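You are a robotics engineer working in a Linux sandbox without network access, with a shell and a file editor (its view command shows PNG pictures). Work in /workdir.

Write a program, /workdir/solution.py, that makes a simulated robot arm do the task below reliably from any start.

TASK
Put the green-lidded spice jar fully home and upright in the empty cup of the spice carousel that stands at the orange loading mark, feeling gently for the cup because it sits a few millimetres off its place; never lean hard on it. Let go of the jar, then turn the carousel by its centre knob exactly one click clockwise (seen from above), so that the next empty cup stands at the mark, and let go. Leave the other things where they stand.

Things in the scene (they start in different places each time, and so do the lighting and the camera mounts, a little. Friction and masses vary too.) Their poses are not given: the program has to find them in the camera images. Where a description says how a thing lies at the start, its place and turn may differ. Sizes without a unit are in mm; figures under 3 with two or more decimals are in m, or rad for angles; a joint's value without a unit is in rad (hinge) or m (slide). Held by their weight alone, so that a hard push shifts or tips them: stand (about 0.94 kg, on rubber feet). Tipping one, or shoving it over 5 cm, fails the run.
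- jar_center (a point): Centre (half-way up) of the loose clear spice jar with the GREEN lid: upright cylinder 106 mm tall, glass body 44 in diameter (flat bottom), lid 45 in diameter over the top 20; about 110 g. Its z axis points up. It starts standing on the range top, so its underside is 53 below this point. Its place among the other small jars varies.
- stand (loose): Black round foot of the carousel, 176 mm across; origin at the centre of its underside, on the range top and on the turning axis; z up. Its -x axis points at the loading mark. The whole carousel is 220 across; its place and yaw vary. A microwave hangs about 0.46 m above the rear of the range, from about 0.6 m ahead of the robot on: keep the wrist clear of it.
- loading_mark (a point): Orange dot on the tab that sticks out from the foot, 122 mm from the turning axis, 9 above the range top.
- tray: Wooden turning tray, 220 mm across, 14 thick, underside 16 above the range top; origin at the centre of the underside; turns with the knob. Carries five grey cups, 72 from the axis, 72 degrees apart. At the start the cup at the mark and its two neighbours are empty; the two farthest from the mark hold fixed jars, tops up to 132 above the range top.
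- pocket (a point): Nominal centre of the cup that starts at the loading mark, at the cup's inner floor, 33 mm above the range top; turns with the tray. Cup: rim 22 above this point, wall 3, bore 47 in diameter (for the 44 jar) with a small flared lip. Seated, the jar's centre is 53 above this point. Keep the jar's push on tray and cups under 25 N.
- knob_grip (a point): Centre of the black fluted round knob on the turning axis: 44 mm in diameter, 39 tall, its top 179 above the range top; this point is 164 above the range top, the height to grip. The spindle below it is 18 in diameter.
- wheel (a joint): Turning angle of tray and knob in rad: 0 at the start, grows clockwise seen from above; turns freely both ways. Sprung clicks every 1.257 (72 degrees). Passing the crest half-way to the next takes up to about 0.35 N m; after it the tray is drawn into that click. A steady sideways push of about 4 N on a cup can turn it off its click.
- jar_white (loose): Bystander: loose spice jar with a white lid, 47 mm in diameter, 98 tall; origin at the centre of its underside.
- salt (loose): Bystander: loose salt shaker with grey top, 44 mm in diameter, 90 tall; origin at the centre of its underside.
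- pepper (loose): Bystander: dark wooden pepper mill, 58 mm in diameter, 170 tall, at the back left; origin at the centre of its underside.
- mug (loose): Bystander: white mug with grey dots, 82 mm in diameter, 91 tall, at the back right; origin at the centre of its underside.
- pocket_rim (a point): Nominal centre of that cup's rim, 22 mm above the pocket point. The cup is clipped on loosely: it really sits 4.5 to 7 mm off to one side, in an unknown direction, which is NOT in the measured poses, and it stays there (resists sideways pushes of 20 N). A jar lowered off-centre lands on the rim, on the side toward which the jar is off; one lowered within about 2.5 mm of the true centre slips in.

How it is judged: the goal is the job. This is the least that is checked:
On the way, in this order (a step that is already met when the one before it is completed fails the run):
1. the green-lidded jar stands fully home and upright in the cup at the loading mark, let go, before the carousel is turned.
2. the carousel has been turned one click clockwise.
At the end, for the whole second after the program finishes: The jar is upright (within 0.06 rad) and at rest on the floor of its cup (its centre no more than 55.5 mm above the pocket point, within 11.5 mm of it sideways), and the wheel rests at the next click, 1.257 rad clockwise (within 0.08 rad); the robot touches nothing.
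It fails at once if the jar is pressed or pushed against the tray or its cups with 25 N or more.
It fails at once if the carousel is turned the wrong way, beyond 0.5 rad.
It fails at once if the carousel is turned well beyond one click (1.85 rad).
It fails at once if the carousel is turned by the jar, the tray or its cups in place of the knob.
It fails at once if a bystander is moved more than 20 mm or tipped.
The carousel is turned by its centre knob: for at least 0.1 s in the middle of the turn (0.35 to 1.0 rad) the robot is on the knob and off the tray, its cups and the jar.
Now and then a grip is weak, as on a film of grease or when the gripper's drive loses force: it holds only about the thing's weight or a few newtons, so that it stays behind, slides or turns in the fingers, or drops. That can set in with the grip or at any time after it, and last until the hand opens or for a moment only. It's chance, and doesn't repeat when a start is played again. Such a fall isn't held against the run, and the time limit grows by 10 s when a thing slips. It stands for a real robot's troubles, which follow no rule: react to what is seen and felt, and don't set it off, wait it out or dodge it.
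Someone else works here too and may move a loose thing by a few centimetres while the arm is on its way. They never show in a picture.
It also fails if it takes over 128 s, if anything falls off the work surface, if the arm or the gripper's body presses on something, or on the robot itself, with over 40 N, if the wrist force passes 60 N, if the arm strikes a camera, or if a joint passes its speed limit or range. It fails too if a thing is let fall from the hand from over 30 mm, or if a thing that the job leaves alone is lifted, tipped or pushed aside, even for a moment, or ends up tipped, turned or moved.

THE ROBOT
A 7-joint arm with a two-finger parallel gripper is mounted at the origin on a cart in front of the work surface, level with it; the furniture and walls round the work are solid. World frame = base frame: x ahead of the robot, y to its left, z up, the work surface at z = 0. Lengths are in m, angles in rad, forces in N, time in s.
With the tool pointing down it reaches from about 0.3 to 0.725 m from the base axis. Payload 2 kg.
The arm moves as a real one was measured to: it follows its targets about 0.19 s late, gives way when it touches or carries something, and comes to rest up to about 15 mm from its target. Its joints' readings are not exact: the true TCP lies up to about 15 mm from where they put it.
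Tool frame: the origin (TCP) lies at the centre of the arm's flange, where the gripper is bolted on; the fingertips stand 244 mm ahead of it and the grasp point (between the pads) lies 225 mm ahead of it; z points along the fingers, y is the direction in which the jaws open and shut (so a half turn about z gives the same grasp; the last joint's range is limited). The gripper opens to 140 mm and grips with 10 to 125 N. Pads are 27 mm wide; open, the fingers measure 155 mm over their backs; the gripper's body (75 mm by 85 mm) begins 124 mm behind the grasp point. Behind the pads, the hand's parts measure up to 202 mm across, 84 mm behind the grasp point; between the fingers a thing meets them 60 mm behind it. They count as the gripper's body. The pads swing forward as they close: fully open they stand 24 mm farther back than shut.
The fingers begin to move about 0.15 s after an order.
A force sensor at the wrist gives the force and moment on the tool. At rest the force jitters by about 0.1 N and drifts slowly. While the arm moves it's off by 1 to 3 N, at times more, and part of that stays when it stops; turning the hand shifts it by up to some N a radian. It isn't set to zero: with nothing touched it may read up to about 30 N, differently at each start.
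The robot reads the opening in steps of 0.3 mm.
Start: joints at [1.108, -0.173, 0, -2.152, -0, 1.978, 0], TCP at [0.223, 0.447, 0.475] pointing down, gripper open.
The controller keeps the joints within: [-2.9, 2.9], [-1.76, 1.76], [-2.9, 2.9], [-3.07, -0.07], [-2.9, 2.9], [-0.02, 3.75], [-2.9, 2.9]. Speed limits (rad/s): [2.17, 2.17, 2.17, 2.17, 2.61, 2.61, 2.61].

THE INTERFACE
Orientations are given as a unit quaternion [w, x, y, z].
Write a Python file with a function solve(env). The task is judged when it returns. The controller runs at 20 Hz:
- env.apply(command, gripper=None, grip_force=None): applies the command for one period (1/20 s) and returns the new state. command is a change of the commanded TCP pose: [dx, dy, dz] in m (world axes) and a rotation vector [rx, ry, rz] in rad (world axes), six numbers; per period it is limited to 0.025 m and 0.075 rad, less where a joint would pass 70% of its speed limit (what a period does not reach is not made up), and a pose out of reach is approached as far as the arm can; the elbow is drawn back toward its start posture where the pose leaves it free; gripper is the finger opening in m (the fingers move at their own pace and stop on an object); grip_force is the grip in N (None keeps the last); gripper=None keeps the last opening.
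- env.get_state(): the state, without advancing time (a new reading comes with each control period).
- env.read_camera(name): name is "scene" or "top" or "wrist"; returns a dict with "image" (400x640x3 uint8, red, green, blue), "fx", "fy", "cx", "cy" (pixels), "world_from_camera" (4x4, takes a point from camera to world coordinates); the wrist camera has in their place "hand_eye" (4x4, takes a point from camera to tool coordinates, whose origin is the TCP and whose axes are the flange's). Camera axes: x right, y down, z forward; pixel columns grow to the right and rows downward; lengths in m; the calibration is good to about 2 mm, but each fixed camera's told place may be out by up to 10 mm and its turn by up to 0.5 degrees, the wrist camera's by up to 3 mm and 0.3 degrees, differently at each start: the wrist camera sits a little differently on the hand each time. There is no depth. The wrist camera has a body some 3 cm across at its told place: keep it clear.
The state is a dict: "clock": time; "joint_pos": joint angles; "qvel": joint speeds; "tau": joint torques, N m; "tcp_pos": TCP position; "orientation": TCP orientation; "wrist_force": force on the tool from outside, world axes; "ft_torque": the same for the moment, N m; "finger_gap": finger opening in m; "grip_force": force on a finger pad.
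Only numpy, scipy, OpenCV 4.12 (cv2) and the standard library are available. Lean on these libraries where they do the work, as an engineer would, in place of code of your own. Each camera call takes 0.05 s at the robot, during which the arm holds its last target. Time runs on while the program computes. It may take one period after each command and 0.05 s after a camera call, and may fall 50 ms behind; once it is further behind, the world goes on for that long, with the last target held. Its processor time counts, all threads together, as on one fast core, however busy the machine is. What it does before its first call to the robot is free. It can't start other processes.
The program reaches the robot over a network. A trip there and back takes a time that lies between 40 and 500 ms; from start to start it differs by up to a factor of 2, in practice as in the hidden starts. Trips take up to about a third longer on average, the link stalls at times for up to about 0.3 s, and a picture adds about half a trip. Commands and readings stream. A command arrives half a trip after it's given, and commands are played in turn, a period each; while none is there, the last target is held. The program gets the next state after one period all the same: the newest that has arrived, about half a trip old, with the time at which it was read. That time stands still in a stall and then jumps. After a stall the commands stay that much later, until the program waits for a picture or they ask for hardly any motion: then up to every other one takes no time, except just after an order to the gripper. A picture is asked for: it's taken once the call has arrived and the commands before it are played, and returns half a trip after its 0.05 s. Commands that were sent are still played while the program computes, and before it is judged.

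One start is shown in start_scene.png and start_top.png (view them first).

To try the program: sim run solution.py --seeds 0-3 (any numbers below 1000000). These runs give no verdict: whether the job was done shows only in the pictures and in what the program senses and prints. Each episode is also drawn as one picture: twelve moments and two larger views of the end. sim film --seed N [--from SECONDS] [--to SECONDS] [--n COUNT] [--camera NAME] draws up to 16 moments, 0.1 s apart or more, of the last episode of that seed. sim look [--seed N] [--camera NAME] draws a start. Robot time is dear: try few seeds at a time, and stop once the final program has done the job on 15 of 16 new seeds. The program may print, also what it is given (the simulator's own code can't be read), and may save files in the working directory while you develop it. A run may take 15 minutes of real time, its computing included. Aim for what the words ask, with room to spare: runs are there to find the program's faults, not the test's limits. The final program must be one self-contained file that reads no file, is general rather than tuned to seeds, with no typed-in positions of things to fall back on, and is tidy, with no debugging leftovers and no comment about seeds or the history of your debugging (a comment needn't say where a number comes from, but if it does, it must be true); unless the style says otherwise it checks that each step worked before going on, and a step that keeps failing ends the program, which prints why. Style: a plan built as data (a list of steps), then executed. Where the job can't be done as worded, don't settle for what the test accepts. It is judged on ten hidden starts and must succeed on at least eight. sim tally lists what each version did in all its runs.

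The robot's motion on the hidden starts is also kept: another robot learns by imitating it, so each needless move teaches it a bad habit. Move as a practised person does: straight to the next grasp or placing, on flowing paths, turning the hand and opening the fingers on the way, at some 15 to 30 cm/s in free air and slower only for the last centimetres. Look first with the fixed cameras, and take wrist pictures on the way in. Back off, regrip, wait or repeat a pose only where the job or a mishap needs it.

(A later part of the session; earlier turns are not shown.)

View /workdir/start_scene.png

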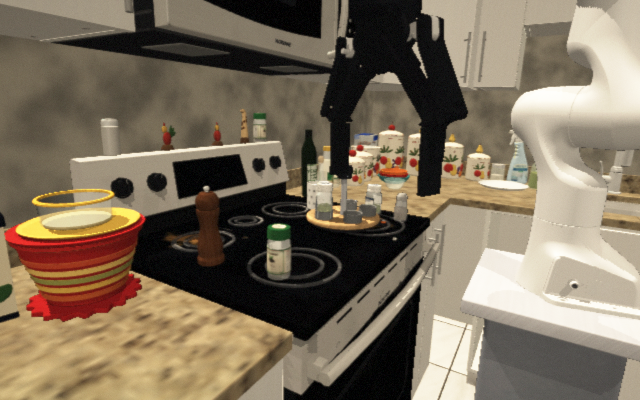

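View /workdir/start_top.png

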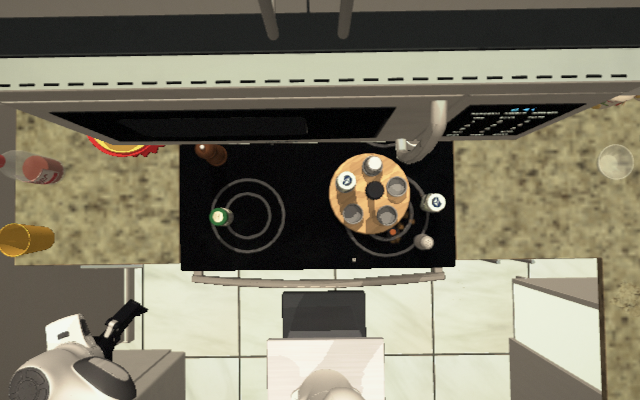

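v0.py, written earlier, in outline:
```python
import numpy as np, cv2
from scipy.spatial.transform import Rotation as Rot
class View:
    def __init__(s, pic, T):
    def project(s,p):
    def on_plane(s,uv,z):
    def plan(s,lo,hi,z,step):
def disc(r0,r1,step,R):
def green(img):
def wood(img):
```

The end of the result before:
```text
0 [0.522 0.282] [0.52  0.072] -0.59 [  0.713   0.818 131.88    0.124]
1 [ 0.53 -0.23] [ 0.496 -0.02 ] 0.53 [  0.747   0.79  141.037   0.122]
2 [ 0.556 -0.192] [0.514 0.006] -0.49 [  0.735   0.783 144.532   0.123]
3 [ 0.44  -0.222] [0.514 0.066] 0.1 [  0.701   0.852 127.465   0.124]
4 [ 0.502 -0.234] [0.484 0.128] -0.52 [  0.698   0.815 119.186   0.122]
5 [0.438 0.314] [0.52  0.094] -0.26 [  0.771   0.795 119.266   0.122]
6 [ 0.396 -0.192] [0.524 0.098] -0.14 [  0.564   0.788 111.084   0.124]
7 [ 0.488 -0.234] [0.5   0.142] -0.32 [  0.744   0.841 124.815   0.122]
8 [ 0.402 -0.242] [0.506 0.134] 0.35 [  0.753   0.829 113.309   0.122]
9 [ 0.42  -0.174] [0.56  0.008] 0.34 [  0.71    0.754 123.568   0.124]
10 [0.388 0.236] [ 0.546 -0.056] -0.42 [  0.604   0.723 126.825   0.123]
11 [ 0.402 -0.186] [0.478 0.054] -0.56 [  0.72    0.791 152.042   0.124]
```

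```bash
cd /workdir; cat > t1.py <<'E'
from v0 import *
import pickle
np.set_printoptions(precision=3,suppress=True)
d=pickle.load(open('data/start_1.pkl','rb'))
t=View(d['top'],d['top']['world_from_camera']); s=View(d['scene'],d['scene']['world_from_camera'])
for z in (0.44,0.46,0.5,0.6,0.7,0.8,0.85):
    print(z,t.on_plane([[320,141],[402,160],[412,160],[432,145],[443,125],[443,100],[320,97]],z)[:,:2].tolist().__repr__()[:0],t.on_plane([[320,141],[402,160],[412,160],[432,145],[443,125],[443,100],[320,97]],z)[:,:2].ravel())
a=cv2.resize(d['top']['image'][70:190,330:530,::-1],None,fx=5,fy=5,interpolation=cv2.INTER_CUBIC)
b=cv2.resize(d['scene']['image'][0:120,230:430,::-1],None,fx=5,fy=5,interpolation=cv2.INTER_CUBIC)
cv2.imwrite('pics/a.png',np.vstack([a,b]))
E
python3 t1.py
```

View /workdir/pics/a.png

```text
0.44  [ 0.615  0.009  0.576 -0.143  0.576 -0.162  0.604 -0.2    0.641 -0.222
  0.688 -0.223  0.698  0.008]
0.46  [ 0.612  0.01   0.574 -0.14   0.574 -0.158  0.601 -0.196  0.637 -0.217
  0.684 -0.218  0.693  0.008]
0.5  [ 0.606  0.01   0.57  -0.133  0.57  -0.151  0.595 -0.187  0.63  -0.207
  0.675 -0.208  0.684  0.009]
0.6  [ 0.591  0.012  0.559 -0.116  0.559 -0.132  0.582 -0.164  0.613 -0.182
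  0.653 -0.183  0.661  0.01 ]
0.7  [ 0.577  0.013  0.548 -0.1    0.548 -0.113  0.568 -0.141  0.596 -0.157
  0.63  -0.158  0.638  0.012]
0.8  [ 0.562  0.014  0.537 -0.083  0.537 -0.095  0.554 -0.119  0.578 -0.133
  0.608 -0.133  0.614  0.013]
0.85  [ 0.554  0.015  0.532 -0.074  0.532 -0.085  0.548 -0.107  0.569 -0.12
  0.597 -0.121  0.603  0.014]
```

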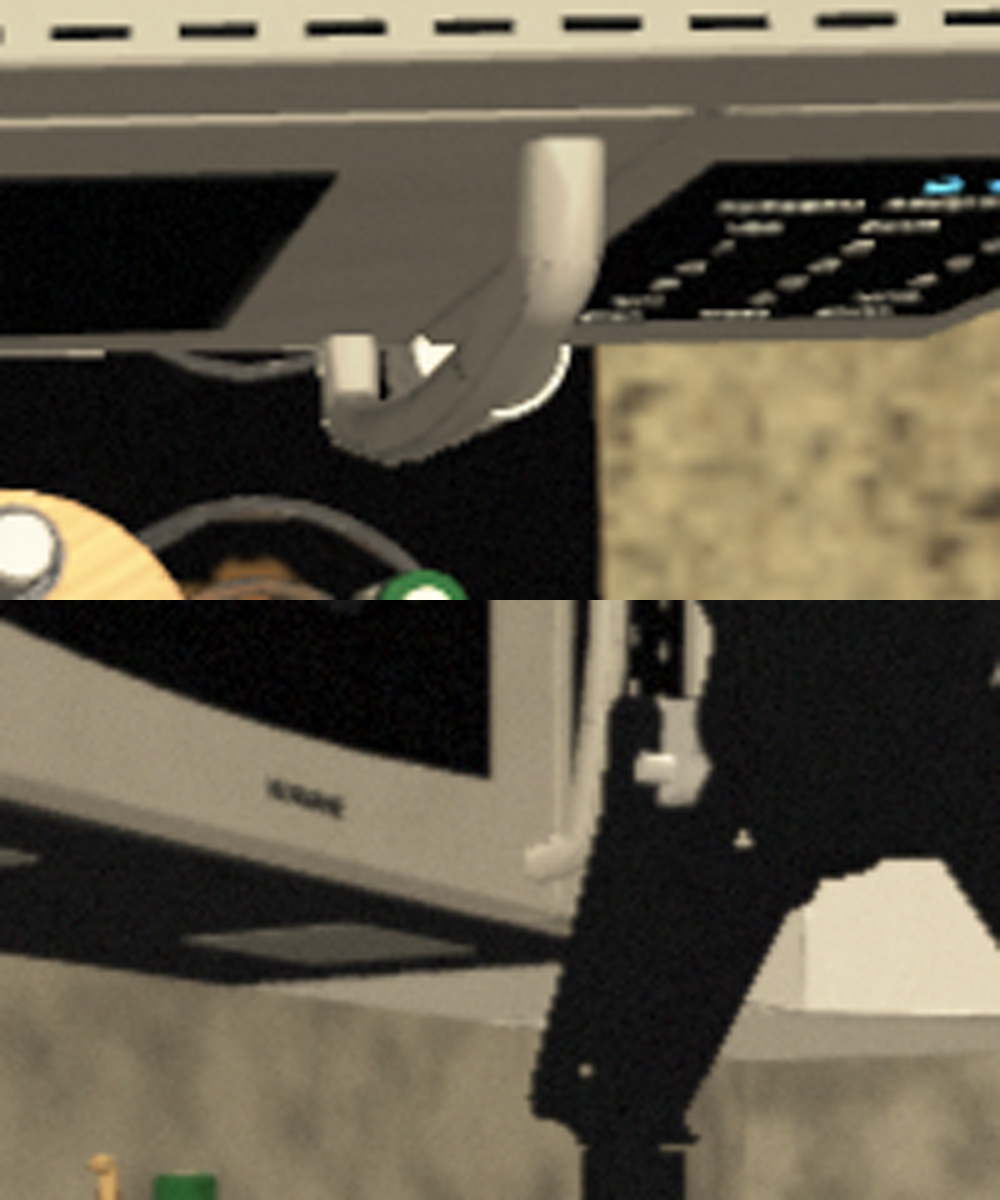

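```bash
cd /workdir; cat > probe1.py <<'E'
import numpy as np, pickle, time, sys
sys.path.insert(0,'/workdir')
E
sed -n '1,/^if __name__/p' v0.py | head -n -1 >> probe1.py; cat >> probe1.py <<'E'
def hand(yaw,lean=0.25):
    return Rot.from_euler('z',yaw)*Rot.from_euler('y',-lean)*Rot.from_euler('x',np.pi)
def solve(env):
    log=[];pics=[]
    s=env.get_state(); q=s['orientation']; R=Rot.from_quat(q,scalar_first=True); p=np.array(s['tcp_pos'])
    top=env.read_camera('top'); jar,c,yaw,_=survey(View(top,top['world_from_camera']))
    st={'p':p,'R':R}
    def send(g,R,grip=None):
        p=g-R.apply([0,0,0.225])
        s=env.apply(np.r_[p-st['p'],(R*st['R'].inv()).as_rotvec()],gripper=grip)
        st['p'],st['R']=p,R; log.append((p,R.as_quat(),s))
    def go(g,R,T,grip=None):
        g0=st['p']+st['R'].apply([0,0,0.225]);R0=st['R'];rv=(R*R0.inv()).as_rotvec();n=int(T*20)
        for k in range(1,n+1):
            u=k/n;u=u**3*(10-15*u+6*u*u)
            send(g0+(np.array(g)-g0)*u,Rot.from_rotvec(rv*u)*R0,grip)
    def wait(n):
        for k in range(n): send(st['p']+st['R'].apply([0,0,0.225]),st['R'])
    def pic(n):
        a=env.get_state(); d=env.read_camera(n); pics.append((n,len(log),a,env.get_state(),d))
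    go([*jar,0.23],hand(0),3,0.09); go([*jar,0.165],hand(0),0.8);pic('wrist');wait(15);pic('wrist');pic('scene')
    for d in ([0.002,0,0],[0.002,0,0],[0,0.002,0],[0,0.002,0],[-0.004,-0.004,0],[0,0,-0.004],[0,0,0.004]):
        go(st['p']+st['R'].apply([0,0,0.225])+d,st['R'],0.2);wait(18)
    u=np.array([np.cos(yaw),np.sin(yaw)]);cup=c-0.072*u
    go([*jar,0.23],hand(0),0.8);go([*(cup-0.02*u),0.23],hand(yaw),2,0.044);go([*cup,0.17],hand(yaw),0.8);wait(15);pic('wrist');pic('scene');pic('top')
    go([*cup,0.23],hand(yaw),0.8,0.08);go([*(c-0.03*u),0.23],hand(0.6),1.2);wait(15);pic('wrist');pic('scene')
    go([*(c-0.03*u),0.23],hand(-0.65),2);wait(15);pic('wrist');pic('scene')
    name=f'data/p1_{time.time_ns()}.pkl';pickle.dump((log,pics,top,(jar,c,yaw)),open(name,'wb'));print(name)
E
time sim run probe1.py --seeds 2 --film; ls pics
```

```text
seed 2: ran (27.72 s)
  peaks (forces smoothed over 0.04 s; joint_speed as a share of its limit): {'wrist_N': 1.12, 'joint_speed': 0.69}; upsets: ['jar was moved 19 mm at 4.0 s']
  printed:
    data/p1_1799221157523084510.pkl
seed 2 drawn, picture: /workdir/pics/film_15_2.png
1 run
a.png
film_15_2.png
look_1.png
look_2.png
look_3.png
look_4.png
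m_s.png
m_t.png

real	2m33.535s
user	0m0.124s
sys	0m0.028s
```

```bash
cd /workdir; cat > t2.py <<'E'
from v0 import *
import pickle,glob
np.set_printoptions(precision=2,suppress=True,linewidth=200)
log,pics,top,est=pickle.load(open(sorted(glob.glob('data/p1_*'))[-1],'rb'))
for i,(p,q,s) in enumerate(log):
    if i%4: continue
    R=Rot.from_quat(q);Rm=Rot.from_quat(s['orientation'],scalar_first=True)
    g=p+R.apply([0,0,.225]);gm=s['tcp_pos']+Rm.apply([0,0,.225])
    print(i,round(s['clock'],3),g*1e3,(gm-g)*1e3,(Rm*R.inv()).as_rotvec()*1e3,s['wrist_force'],s['ft_torque'],round(s['finger_gap'],4))
for n,i,a,b,d in pics: print(n,i,a['clock'],b['clock'],d.keys())
ims=[d['image'][...,::-1] for n,i,a,b,d in pics]; 
while len(ims)%3: ims.append(ims[0]*0)
cv2.imwrite('pics/a.png',np.vstack([np.hstack(ims[i:i+3]) for i in range(0,len(ims),3)]))
E
python3 t2.py
```

View /workdir/pics/a.png

View /workdir/pics/film_15_2.png

```text
0 0.325 [223.54 447.74 250.83] [-0.01  0.03  0.  ] [-0.    0.01  0.05] [ -0.43  -4.88 -20.06] [ 0.2   0.26 -0.06] 0.14
4 0.525 [225.22 444.51 250.72] [-1.69  3.25  0.11] [-0.7   1.13  5.6 ] [ -0.66  -5.21 -20.07] [ 0.2   0.25 -0.08] 0.14
8 0.725 [232.38 430.74 250.27] [-8.82 17.01  0.55] [-3.66  5.93 29.25] [ -0.71  -5.17 -20.62] [ 0.22  0.27 -0.07] 0.1239
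12 0.933 [247.31 402.01 249.34] [-21.59  44.6    1.43] [-9.61 16.53 73.75] [ -1.32  -5.26 -20.01] [ 0.24  0.31 -0.08] 0.0901
16 1.108 [270.65 357.09 247.88] [-38.65  82.62   1.36] [-21.08  35.53 133.32] [ -0.85  -4.58 -19.12] [ 0.31  0.28 -0.08] 0.0901
20 1.308 [301.72 297.31 245.93] [-56.24 118.61   1.6 ] [-36.36  60.1  192.96] [ -0.96  -5.78 -20.85] [ 0.34  0.3  -0.06] 0.0901
24 1.533 [338.77 226.01 243.61] [-65.02 141.52   3.65] [-46.3   73.98 232.79] [ -0.04  -3.61 -22.72] [ 0.34  0.28 -0.06] 0.0901
28 1.733 [379.38 147.86 241.06] [-72.28 159.16   5.28] [-50.57  83.06 259.48] [ -0.72  -5.54 -20.98] [ 0.32  0.29 -0.06] 0.0901
32 1.933 [420.73  68.3  238.47] [-76.18 165.42   6.13] [-48.33  86.82 267.62] [ -3.78  -5.29 -20.46] [ 0.3   0.3  -0.05] 0.0901
36 2.108 [459.9   -7.07 236.02] [-81.36 170.81   6.63] [-41.64  86.47 280.62] [  0.41  -6.55 -22.26] [ 0.25  0.34 -0.05] 0.0901
40 2.333 [494.22 -73.12 233.87] [-73.6  147.09   6.69] [-23.81  66.66 243.48] [  0.53  -4.88 -21.12] [ 0.21  0.34 -0.05] 0.0901
44 2.533 [ 521.58 -125.77  232.16] [-70.2  126.75   5.7 ] [ -6.77  42.48 209.39] [ -1.26  -6.16 -19.41] [ 0.2   0.5  -0.04] 0.0901
48 2.742 [ 540.73 -162.62  230.96] [-57.99  93.5    5.95] [-11.35  23.81 158.53] [ -0.25  -4.81 -21.83] [ 0.2   0.52 -0.04] 0.0901
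52 2.892 [ 551.6  -183.54  230.28] [-48.61  74.61   5.66] [ -8.39  18.35 124.86] [ -2.89  -5.13 -20.88] [ 0.23  0.52 -0.04] 0.0901
56 3.133 [ 555.61 -191.26  230.02] [-26.93  35.48   3.28] [-3.22 11.8  55.44] [ -0.5   -6.29 -19.41] [ 0.25  0.5  -0.04] 0.0901
60 3.325 [ 556.   -192.    229.86] [-14.6   13.57   1.05] [-2.46 11.01 18.19] [ -0.48  -7.01 -19.99] [ 0.27  0.49 -0.02] 0.0901
64 3.533 [ 556.  -192.   218.3] [-8.04  2.38 10.93] [-3.87 12.43 -0.21] [ -0.15  -6.07 -19.86] [ 0.31  0.51 -0.01] 0.0901
68 3.733 [ 556.   -192.    189.96] [-5.97  1.45 38.61] [-4.42 13.21 -3.5 ] [ -1.38  -5.99 -19.7 ] [0.36 0.5  0.  ] 0.0901
72 3.917 [ 556.   -192.    168.17] [-3.59  1.09 56.13] [-4.04 10.57 -3.72] [ -1.27  -5.08 -18.51] [ 0.35  0.49 -0.01] 0.0901
76 4.533 [ 556. -192.  165.] [-2.41 -0.39 -1.48] [-7.18 21.2  -3.7 ] [ -1.27  -5.18 -20.09] [ 0.36  0.51 -0.  ] 0.0901
80 4.725 [ 556. -192.  165.] [-2.3  -1.13 -1.29] [-7.18 19.94 -4.39] [ -0.86  -5.56 -19.71] [ 0.36  0.52 -0.01] 0.0901
84 4.925 [ 556. -192.  165.] [-2.16 -0.86 -1.25] [-6.98 19.7  -4.15] [ -1.08  -5.58 -19.89] [0.36 0.51 0.  ] 0.0901
88 5.125 [ 556. -192.  165.] [-2.06 -0.61 -1.2 ] [-6.81 19.56 -4.02] [ -0.8   -5.55 -19.95] [ 0.36  0.52 -0.  ] 0.0901
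92 6.033 [ 557. -192.  165.] [-3.13 -0.95 -1.1 ] [-6.71 19.24 -4.22] [ -1.18  -5.24 -19.62] [0.35 0.51 0.  ] 0.0901
96 6.233 [ 558. -192.  165.] [-4.12 -0.91 -1.1 ] [-6.7  19.25 -4.16] [ -1.    -5.5  -19.82] [0.36 0.51 0.01] 0.0901
100 6.467 [ 558. -192.  165.] [-3.8  -0.28 -1.03] [-6.02 18.7  -3.97] [ -1.19  -5.27 -19.67] [ 0.37  0.52 -0.01] 0.0901
104 6.667 [ 558. -192.  165.] [-3.54  0.22 -0.97] [-5.69 18.31 -3.66] [ -1.54  -5.65 -19.99] [ 0.37  0.51 -0.01] 0.0901
108 6.825 [ 558. -192.  165.] [-3.55  0.16 -0.95] [-5.67 18.27 -3.82] [ -1.37  -5.61 -19.8 ] [ 0.37  0.51 -0.01] 0.0901
112 7.067 [ 558. -192.  165.] [-3.58  0.06 -0.92] [-5.7  18.2  -3.93] [ -1.26  -5.7  -19.91] [ 0.36  0.52 -0.  ] 0.0901
116 7.267 [ 560. -192.  165.] [-5.57  0.05 -0.9 ] [-5.71 18.16 -3.94] [ -1.38  -5.5  -19.86] [ 0.37  0.51 -0.01] 0.0901
120 7.467 [ 560. -192.  165.] [-5.55  0.08 -0.88] [-5.69 18.11 -3.95] [ -1.46  -5.53 -19.81] [ 0.36  0.51 -0.01] 0.0901
124 7.667 [ 560. -192.  165.] [-5.19  0.61 -0.78] [-5.44 17.45 -3.56] [ -1.36  -5.5  -19.9 ] [0.36 0.51 0.  ] 0.0901
128 7.867 [ 560. -192.  165.] [-5.09  0.82 -0.76] [-5.42 17.33 -3.34] [ -1.64  -5.48 -20.11] [ 0.37  0.52 -0.01] 0.0901
132 8.05 [ 560. -192.  165.] [-5.11  0.73 -0.74] [-5.48 17.33 -3.51] [ -1.44  -5.68 -20.08] [ 0.36  0.52 -0.  ] 0.0901
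136 8.267 [ 560. -191.  165.] [-5.13 -0.33 -0.74] [-5.54 17.34 -3.62] [ -1.54  -5.41 -20.03] [ 0.37  0.52 -0.  ] 0.0901
140 8.467 [ 560. -190.  165.] [-5.12 -1.33 -0.73] [-5.59 17.34 -3.63] [ -1.3   -5.57 -20.02] [ 0.36  0.52 -0.01] 0.0901
144 8.667 [ 560. -190.  165.] [-4.94 -0.79 -0.72] [-5.68 17.36 -2.63] [ -1.23  -5.73 -20.09] [0.35 0.51 0.  ] 0.0901
148 8.858 [ 560. -190.  165.] [-4.5   0.48 -0.72] [-5.78 17.36 -0.33] [ -1.27  -5.84 -20.09] [ 0.38  0.52 -0.  ] 0.0901
152 9.058 [ 560. -190.  165.] [-4.5   0.46 -0.71] [-5.84 17.37 -0.35] [ -1.09  -5.95 -20.01] [0.37 0.52 0.01] 0.0901
156 9.275 [ 560. -190.  165.] [-4.56  0.28 -0.71] [-5.91 17.39 -0.64] [ -0.86  -5.97 -20.29] [ 0.37  0.52 -0.  ] 0.0901
160 9.475 [ 560. -188.  165.] [-4.55 -1.7  -0.7 ] [-5.97 17.39 -0.59] [ -1.1   -5.91 -20.17] [0.37 0.52 0.01] 0.0901
164 9.617 [ 560. -188.  165.] [-4.56 -1.7  -0.7 ] [-6.   17.41 -0.59] [ -1.15  -5.92 -20.28] [0.37 0.51 0.  ] 0.0901
168 9.842 [ 560. -188.  165.] [-4.15 -0.53 -0.7 ] [-6.09 17.41  1.54] [ -1.29  -5.89 -20.19] [0.38 0.51 0.  ] 0.0901
172 10.033 [ 560. -188.  165.] [-3.9   0.21 -0.7 ] [-6.15 17.41  2.89] [ -1.33  -5.79 -20.1 ] [ 0.37  0.51 -0.01] 0.0901
176 10.225 [ 560. -188.  165.] [-3.96  0.03 -0.69] [-6.18 17.41  2.57] [ -1.19  -5.96 -20.54] [0.37 0.52 0.01] 0.0901
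180 10.433 [ 558. -190.  165.] [-1.99  1.94 -0.7 ] [-6.22 17.43  2.42] [ -1.22  -5.86 -20.26] [ 0.36  0.52 -0.  ] 0.0901
184 10.65 [ 556. -192.  165.] [ 0.02  3.96 -0.69] [-6.26 17.44  2.47] [ -1.26  -5.95 -20.45] [ 0.37  0.51 -0.01] 0.0901
188 10.858 [ 556. -192.  165.] [-0.29  3.06 -0.69] [-6.21 17.44  0.79] [ -1.45  -5.79 -19.96] [0.41 0.51 0.01] 0.0901
192 11.058 [ 556. -192.  165.] [-1.65 -0.96 -0.68] [-6.52 17.31 -3.79] [ -1.37  -6.17 -20.04] [ 0.33  0.52 -0.01] 0.0901
196 11.25 [ 556. -192.  165.] [-1.82 -1.42 -0.68] [-6.49 17.26 -4.22] [ -1.44  -5.59 -20.28] [0.35 0.52 0.  ] 0.0901
200 11.458 [ 556. -192.  165.] [-1.59 -0.78 -0.68] [-6.35 17.2  -3.28] [ -1.31  -5.67 -19.96] [ 0.36  0.51 -0.  ] 0.0901
204 11.667 [ 556. -192.  161.] [-1.6  -0.82  3.33] [-6.35 17.19 -3.35] [ -1.32  -5.86 -19.96] [0.36 0.52 0.01] 0.0901
208 11.858 [ 556. -192.  161.] [-1.62 -0.88  3.32] [-6.32 17.19 -3.51] [ -1.15  -5.94 -19.85] [ 0.36  0.52 -0.  ] 0.0901
212 12.05 [ 556. -192.  161.] [-1.62 -0.63  3.1 ] [-5.53 16.97 -3.63] [ -0.94  -6.   -19.81] [0.37 0.51 0.  ] 0.0901
216 12.25 [ 556. -192.  161.] [-1.78 -0.51  2.43] [-5.23 17.34 -3.57] [ -0.87  -5.79 -20.11] [0.36 0.52 0.  ] 0.0901
220 12.458 [ 556. -192.  161.] [-1.78 -0.52  2.35] [-5.19 17.36 -3.6 ] [ -0.7   -5.9  -20.19] [ 0.37  0.52 -0.  ] 0.0901
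224 12.633 [ 556. -192.  163.] [-1.78 -0.53  0.35] [-5.19 17.36 -3.61] [ -0.96  -6.05 -20.15] [0.37 0.52 0.01] 0.0901
228 12.858 [ 556. -192.  165.] [-1.78 -0.53 -1.64] [-5.2  17.35 -3.62] [ -0.97  -5.97 -20.22] [0.36 0.52 0.  ] 0.0901
232 13.058 [ 556. -192.  165.] [-1.78 -0.54 -1.65] [-5.2  17.36 -3.63] [ -0.96  -5.89 -20.09] [0.37 0.52 0.  ] 0.0901
236 13.267 [ 556. -192.  165.] [-1.8  -0.59 -1.65] [-5.22 17.35 -3.71] [ -1.07  -5.78 -20.15] [0.37 0.51 0.01] 0.0901
240 13.467 [ 556. -192.  165.] [-1.8  -0.6  -1.65] [-5.23 17.36 -3.72] [ -1.27  -5.79 -20.12] [0.37 0.52 0.  ] 0.0901
244 13.667 [ 556. -192.  165.] [-1.8  -0.59 -1.65] [-5.24 17.37 -3.71] [ -1.02  -5.9  -20.  ] [0.36 0.52 0.  ] 0.0901
248 13.842 [ 556.   -192.    171.73] [-1.8  -0.6  -8.37] [-5.24 17.36 -3.72] [ -1.1   -5.75 -20.07] [0.37 0.52 0.01] 0.0901
252 14.067 [ 556.  -192.   197.5] [ -1.8   -0.6  -34.15] [-5.26 17.37 -3.71] [ -0.98  -5.89 -20.  ] [ 0.36  0.52 -0.  ] 0.0901
256 14.258 [ 556.   -192.    223.27] [ -1.22  -0.85 -58.92] [-5.89 15.65 -3.77] [ -1.4   -5.46 -20.81] [0.38 0.57 0.01] 0.0901
260 14.467 [ 556. -192.  230.] [  4.55  -2.59 -48.65] [-10.17  -1.38  -2.71] [ -1.82  -6.05 -21.05] [0.37 0.57 0.  ] 0.0901
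264 14.667 [ 554.95 -189.93  230.  ] [  7.62  -4.14 -18.48] [-7.01 -9.74  5.75] [ -0.53  -4.36 -18.23] [ 0.37  0.53 -0.  ] 0.0901
268 14.867 [ 548.87 -178.01  230.  ] [ 13.78 -15.67  -1.4 ] [ -7.36 -17.75  31.97] [ -1.2   -5.78 -19.41] [ 0.36  0.56 -0.  ] 0.0901
272 15.05 [ 535.93 -152.61  230.  ] [ 26.43 -40.08  -0.86] [ -7.34 -16.74  85.26] [ -1.38  -5.66 -20.22] [ 0.33  0.6  -0.  ] 0.0509
276 15.25 [ 516.94 -115.33  230.  ] [ 45.58 -70.49  -1.94] [ -1.33 -14.31 148.65] [ -2.09  -5.67 -20.54] [ 0.26  0.53 -0.02] 0.0439
280 15.458 [494.47 -71.24 230.  ] [ 59.86 -92.56  -3.95] [ 10.66  -5.38 195.62] [ -1.65  -6.45 -19.8 ] [ 0.27  0.51 -0.02] 0.0439
284 15.65 [472.01 -27.14 230.  ] [  66.92 -102.24   -3.6 ] [ 17.54   3.02 223.09] [  0.08  -5.89 -19.7 ] [ 0.33  0.47 -0.02] 0.0439
288 15.842 [453.02  10.14 230.  ] [ 66.47 -94.88  -2.44] [ 20.89   4.77 221.8 ] [ -1.47  -5.55 -18.89] [0.41 0.46 0.01] 0.0439
292 16.042 [440.08  35.54 230.  ] [ 57.43 -71.98  -1.91] [ 20.93  -0.87 187.31] [ -0.84  -6.37 -19.64] [0.51 0.42 0.03] 0.0439
296 16.267 [434.    47.46 230.  ] [ 37.31 -38.58  -1.93] [ 16.93   0.83 122.48] [ -1.27  -5.16 -20.18] [0.59 0.43 0.04] 0.0439
300 16.458 [432.95  49.53 230.  ] [ 21.73 -14.67  -1.34] [12.52 -0.44 68.67] [ -2.14  -5.64 -20.81] [0.63 0.42 0.04] 0.0439
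304 16.658 [434.77  48.55 223.79] [10.41  0.88  5.25] [14.41 -3.21 32.25] [ -1.52  -5.06 -20.69] [0.63 0.4  0.04] 0.0439
308 16.792 [441.76  44.8  200.  ] [ 1.14  8.   28.98] [14.37 -4.68 21.29] [ -2.01  -5.92 -20.31] [0.59 0.38 0.03] 0.0439
312 17.067 [448.74  41.04 176.21] [-8.46  9.95 50.39] [ 8.6  -1.8  12.66] [ -1.22  -4.56 -20.13] [0.56 0.32 0.04] 0.0439
316 17.267 [450.57  40.07 170.  ] [-12.86   6.5   47.36] [3.14 6.15 8.1 ] [ -1.43  -5.03 -19.18] [0.59 0.35 0.03] 0.0439
320 17.467 [450.57  40.07 170.  ] [-7.01  1.45 24.32] [0.15 2.75 7.09] [ -1.92  -5.9  -22.2 ] [0.59 0.33 0.04] 0.0439
324 17.675 [450.57  40.07 170.  ] [-3.42 -1.71  2.96] [ 2.05 14.2   6.04] [ -1.69  -5.71 -20.88] [0.58 0.29 0.04] 0.0439
328 17.858 [450.57  40.07 170.  ] [-2.94 -1.84 -1.41] [ 3.28 18.73  6.04] [ -1.97  -5.45 -20.14] [0.58 0.32 0.02] 0.0439
332 19.283 [450.57  40.07 170.13] [-2.09 -0.72  0.6 ] [ 3.26 13.09  7.31] [ -1.91  -5.02 -19.95] [0.59 0.31 0.03] 0.0439
336 19.492 [450.57  40.07 180.8 ] [ -2.09  -0.72 -10.07] [ 3.26 13.09  7.31] [ -1.92  -5.13 -20.03] [0.59 0.32 0.03] 0.0439
340 19.692 [450.57  40.07 206.96] [ -2.01  -0.79 -36.06] [ 3.35 12.72  7.55] [ -1.9   -5.44 -20.06] [0.59 0.32 0.04] 0.0641
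344 19.875 [450.57  40.07 227.07] [  0.71   0.44 -52.73] [8.19 6.34 8.74] [ -2.24  -5.07 -21.04] [0.59 0.35 0.04] 0.0799
348 20.1 [450.59  40.05 230.  ] [  4.95   1.48 -33.43] [10.56  0.92  3.04] [ -1.66  -5.33 -20.69] [0.57 0.32 0.03] 0.0799
352 20.283 [452.96  38.78 230.  ] [  4.17   3.27 -10.83] [ 10.58  -6.21 -70.85] [ -1.43  -5.5  -19.96] [0.58 0.31 0.05] 0.0799
356 20.492 [460.75  34.6  230.  ] [-3.56  7.93 -2.82] [  13.32  -10.65 -299.98] [ -1.68  -5.21 -20.09] [0.57 0.37 0.04] 0.0799
360 20.683 [471.95  28.58 230.  ] [-14.44  12.71  -2.07] [   9.64   -3.79 -574.31] [ -1.05  -3.79 -20.5 ] [0.62 0.37 0.04] 0.0799
364 20.892 [481.94  23.22 230.  ] [-22.02   9.49  -0.14] [  -7.72    7.64 -661.35] [ -1.67  -6.26 -20.46] [0.55 0.47 0.03] 0.0799
368 21.092 [486.98  20.51 230.  ] [-20.66  -0.65   1.07] [ -17.13    3.22 -532.59] [ -1.12  -5.3  -19.66] [ 0.35  0.56 -0.01] 0.0799
372 21.292 [487.57  20.19 230.  ] [-13.    -6.65   0.54] [ -12.25    0.16 -278.86] [ -0.94  -4.94 -19.62] [ 0.18  0.61 -0.01] 0.0799
376 21.475 [487.57  20.19 230.  ] [-3.66 -8.72 -0.25] [ -11.17   -8.72 -125.82] [ -0.65  -6.33 -19.96] [ 0.06  0.59 -0.03] 0.0799
380 21.683 [487.57  20.19 230.  ] [ 0.85 -7.69 -1.89] [-14.47  -9.97 -73.43] [ -1.32  -5.56 -19.4 ] [ 0.09  0.6  -0.03] 0.0799
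384 21.867 [487.57  20.19 230.  ] [ 1.46 -6.53 -2.1 ] [-12.77 -10.25 -64.11] [ -0.6   -6.42 -20.02] [ 0.06  0.62 -0.04] 0.0799
388 22.833 [487.57  20.19 230.  ] [ 1.7  -3.56 -1.34] [ -9.93 -11.93 -57.7 ] [ -1.12  -5.77 -20.31] [ 0.07  0.63 -0.04] 0.0799
392 23.033 [487.57  20.19 230.  ] [ 1.69 -3.55 -1.34] [-10.12 -11.77 -25.85] [ -0.73  -5.95 -20.17] [ 0.07  0.63 -0.04] 0.0799
396 23.242 [487.57  20.19 230.  ] [ 1.73 -3.44 -1.23] [-10.33 -11.34  68.6 ] [ -1.03  -5.91 -20.15] [ 0.07  0.64 -0.04] 0.0799
400 23.433 [487.57  20.19 230.  ] [ 1.89 -3.99 -0.74] [-11.6  -10.   219.41] [ -0.68  -5.94 -19.98] [ 0.07  0.61 -0.03] 0.0799
404 23.617 [487.57  20.19 230.  ] [ 2.04 -3.37  0.07] [ -7.7   -3.47 367.58] [ -0.36  -5.65 -19.42] [ 0.09  0.63 -0.03] 0.0799
408 23.842 [487.57  20.19 230.  ] [1.98 0.93 1.01] [ 10.3    6.44 444.01] [ -0.72  -6.6  -19.29] [ 0.17  0.58 -0.01] 0.0799
412 24.042 [487.57  20.19 230.  ] [1.21 3.12 0.25] [ 17.77  14.99 457.81] [ -1.33  -6.74 -20.73] [ 0.28  0.52 -0.01] 0.0799
416 24.233 [487.57  20.19 230.  ] [ 0.81  4.17 -0.36] [ 17.69  13.73 405.67] [ -1.24  -5.88 -19.1 ] [0.39 0.47 0.  ] 0.0799
420 24.442 [487.57  20.19 230.  ] [ 0.77  4.76 -1.02] [ 15.62  -0.74 277.47] [ -1.69  -5.83 -20.88] [0.51 0.41 0.03] 0.0799
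424 24.633 [487.57  20.19 230.  ] [-1.1   4.26 -2.09] [ 15.01 -11.16 142.78] [ -1.58  -5.94 -20.71] [0.57 0.38 0.03] 0.0799
428 24.842 [487.57  20.19 230.  ] [-2.22  3.43 -1.87] [ 15.69 -12.99  27.17] [ -2.06  -4.67 -20.08] [0.6  0.31 0.04] 0.0799
432 25.017 [487.57  20.19 230.  ] [-1.47  2.69 -1.81] [ 16.85 -13.48 -17.77] [ -1.54  -4.91 -20.28] [0.59 0.27 0.04] 0.0799
436 25.225 [487.57  20.19 230.  ] [-0.75  1.77 -2.16] [ 15.69 -13.49 -32.31] [ -1.68  -5.2  -20.59] [0.6  0.25 0.05] 0.0799
440 25.433 [487.57  20.19 230.  ] [-0.59  1.05 -2.18] [ 13.41 -13.74 -35.42] [ -1.95  -5.36 -20.41] [0.63 0.26 0.06] 0.0799
wrist 76 4.0833 4.475 dict_keys(['image', 'fx', 'fy', 'cx', 'cy', 'hand_eye'])
wrist 91 5.2333 5.575 dict_keys(['image', 'fx', 'fy', 'cx', 'cy', 'hand_eye'])
scene 91 5.575 5.9667 dict_keys(['image', 'fx', 'fy', 'cx', 'cy', 'world_from_camera'])
wrist 332 18.0167 18.4917 dict_keys(['image', 'fx', 'fy', 'cx', 'cy', 'hand_eye'])
scene 332 18.4917 18.8667 dict_keys(['image', 'fx', 'fy', 'cx', 'cy', 'world_from_camera'])
top 332 18.8667 19.2417 dict_keys(['image', 'fx', 'fy', 'cx', 'cy', 'world_from_camera'])
wrist 387 21.9833 22.3833 dict_keys(['image', 'fx', 'fy', 'cx', 'cy', 'hand_eye'])
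scene 387 22.3833 22.7333 dict_keys(['image', 'fx', 'fy', 'cx', 'cy', 'world_from_camera'])
wrist 442 25.4833 25.925 dict_keys(['image', 'fx', 'fy', 'cx', 'cy', 'hand_eye'])
scene 442 25.925 26.325 dict_keys(['image', 'fx', 'fy', 'cx', 'cy', 'world_from_camera'])
```

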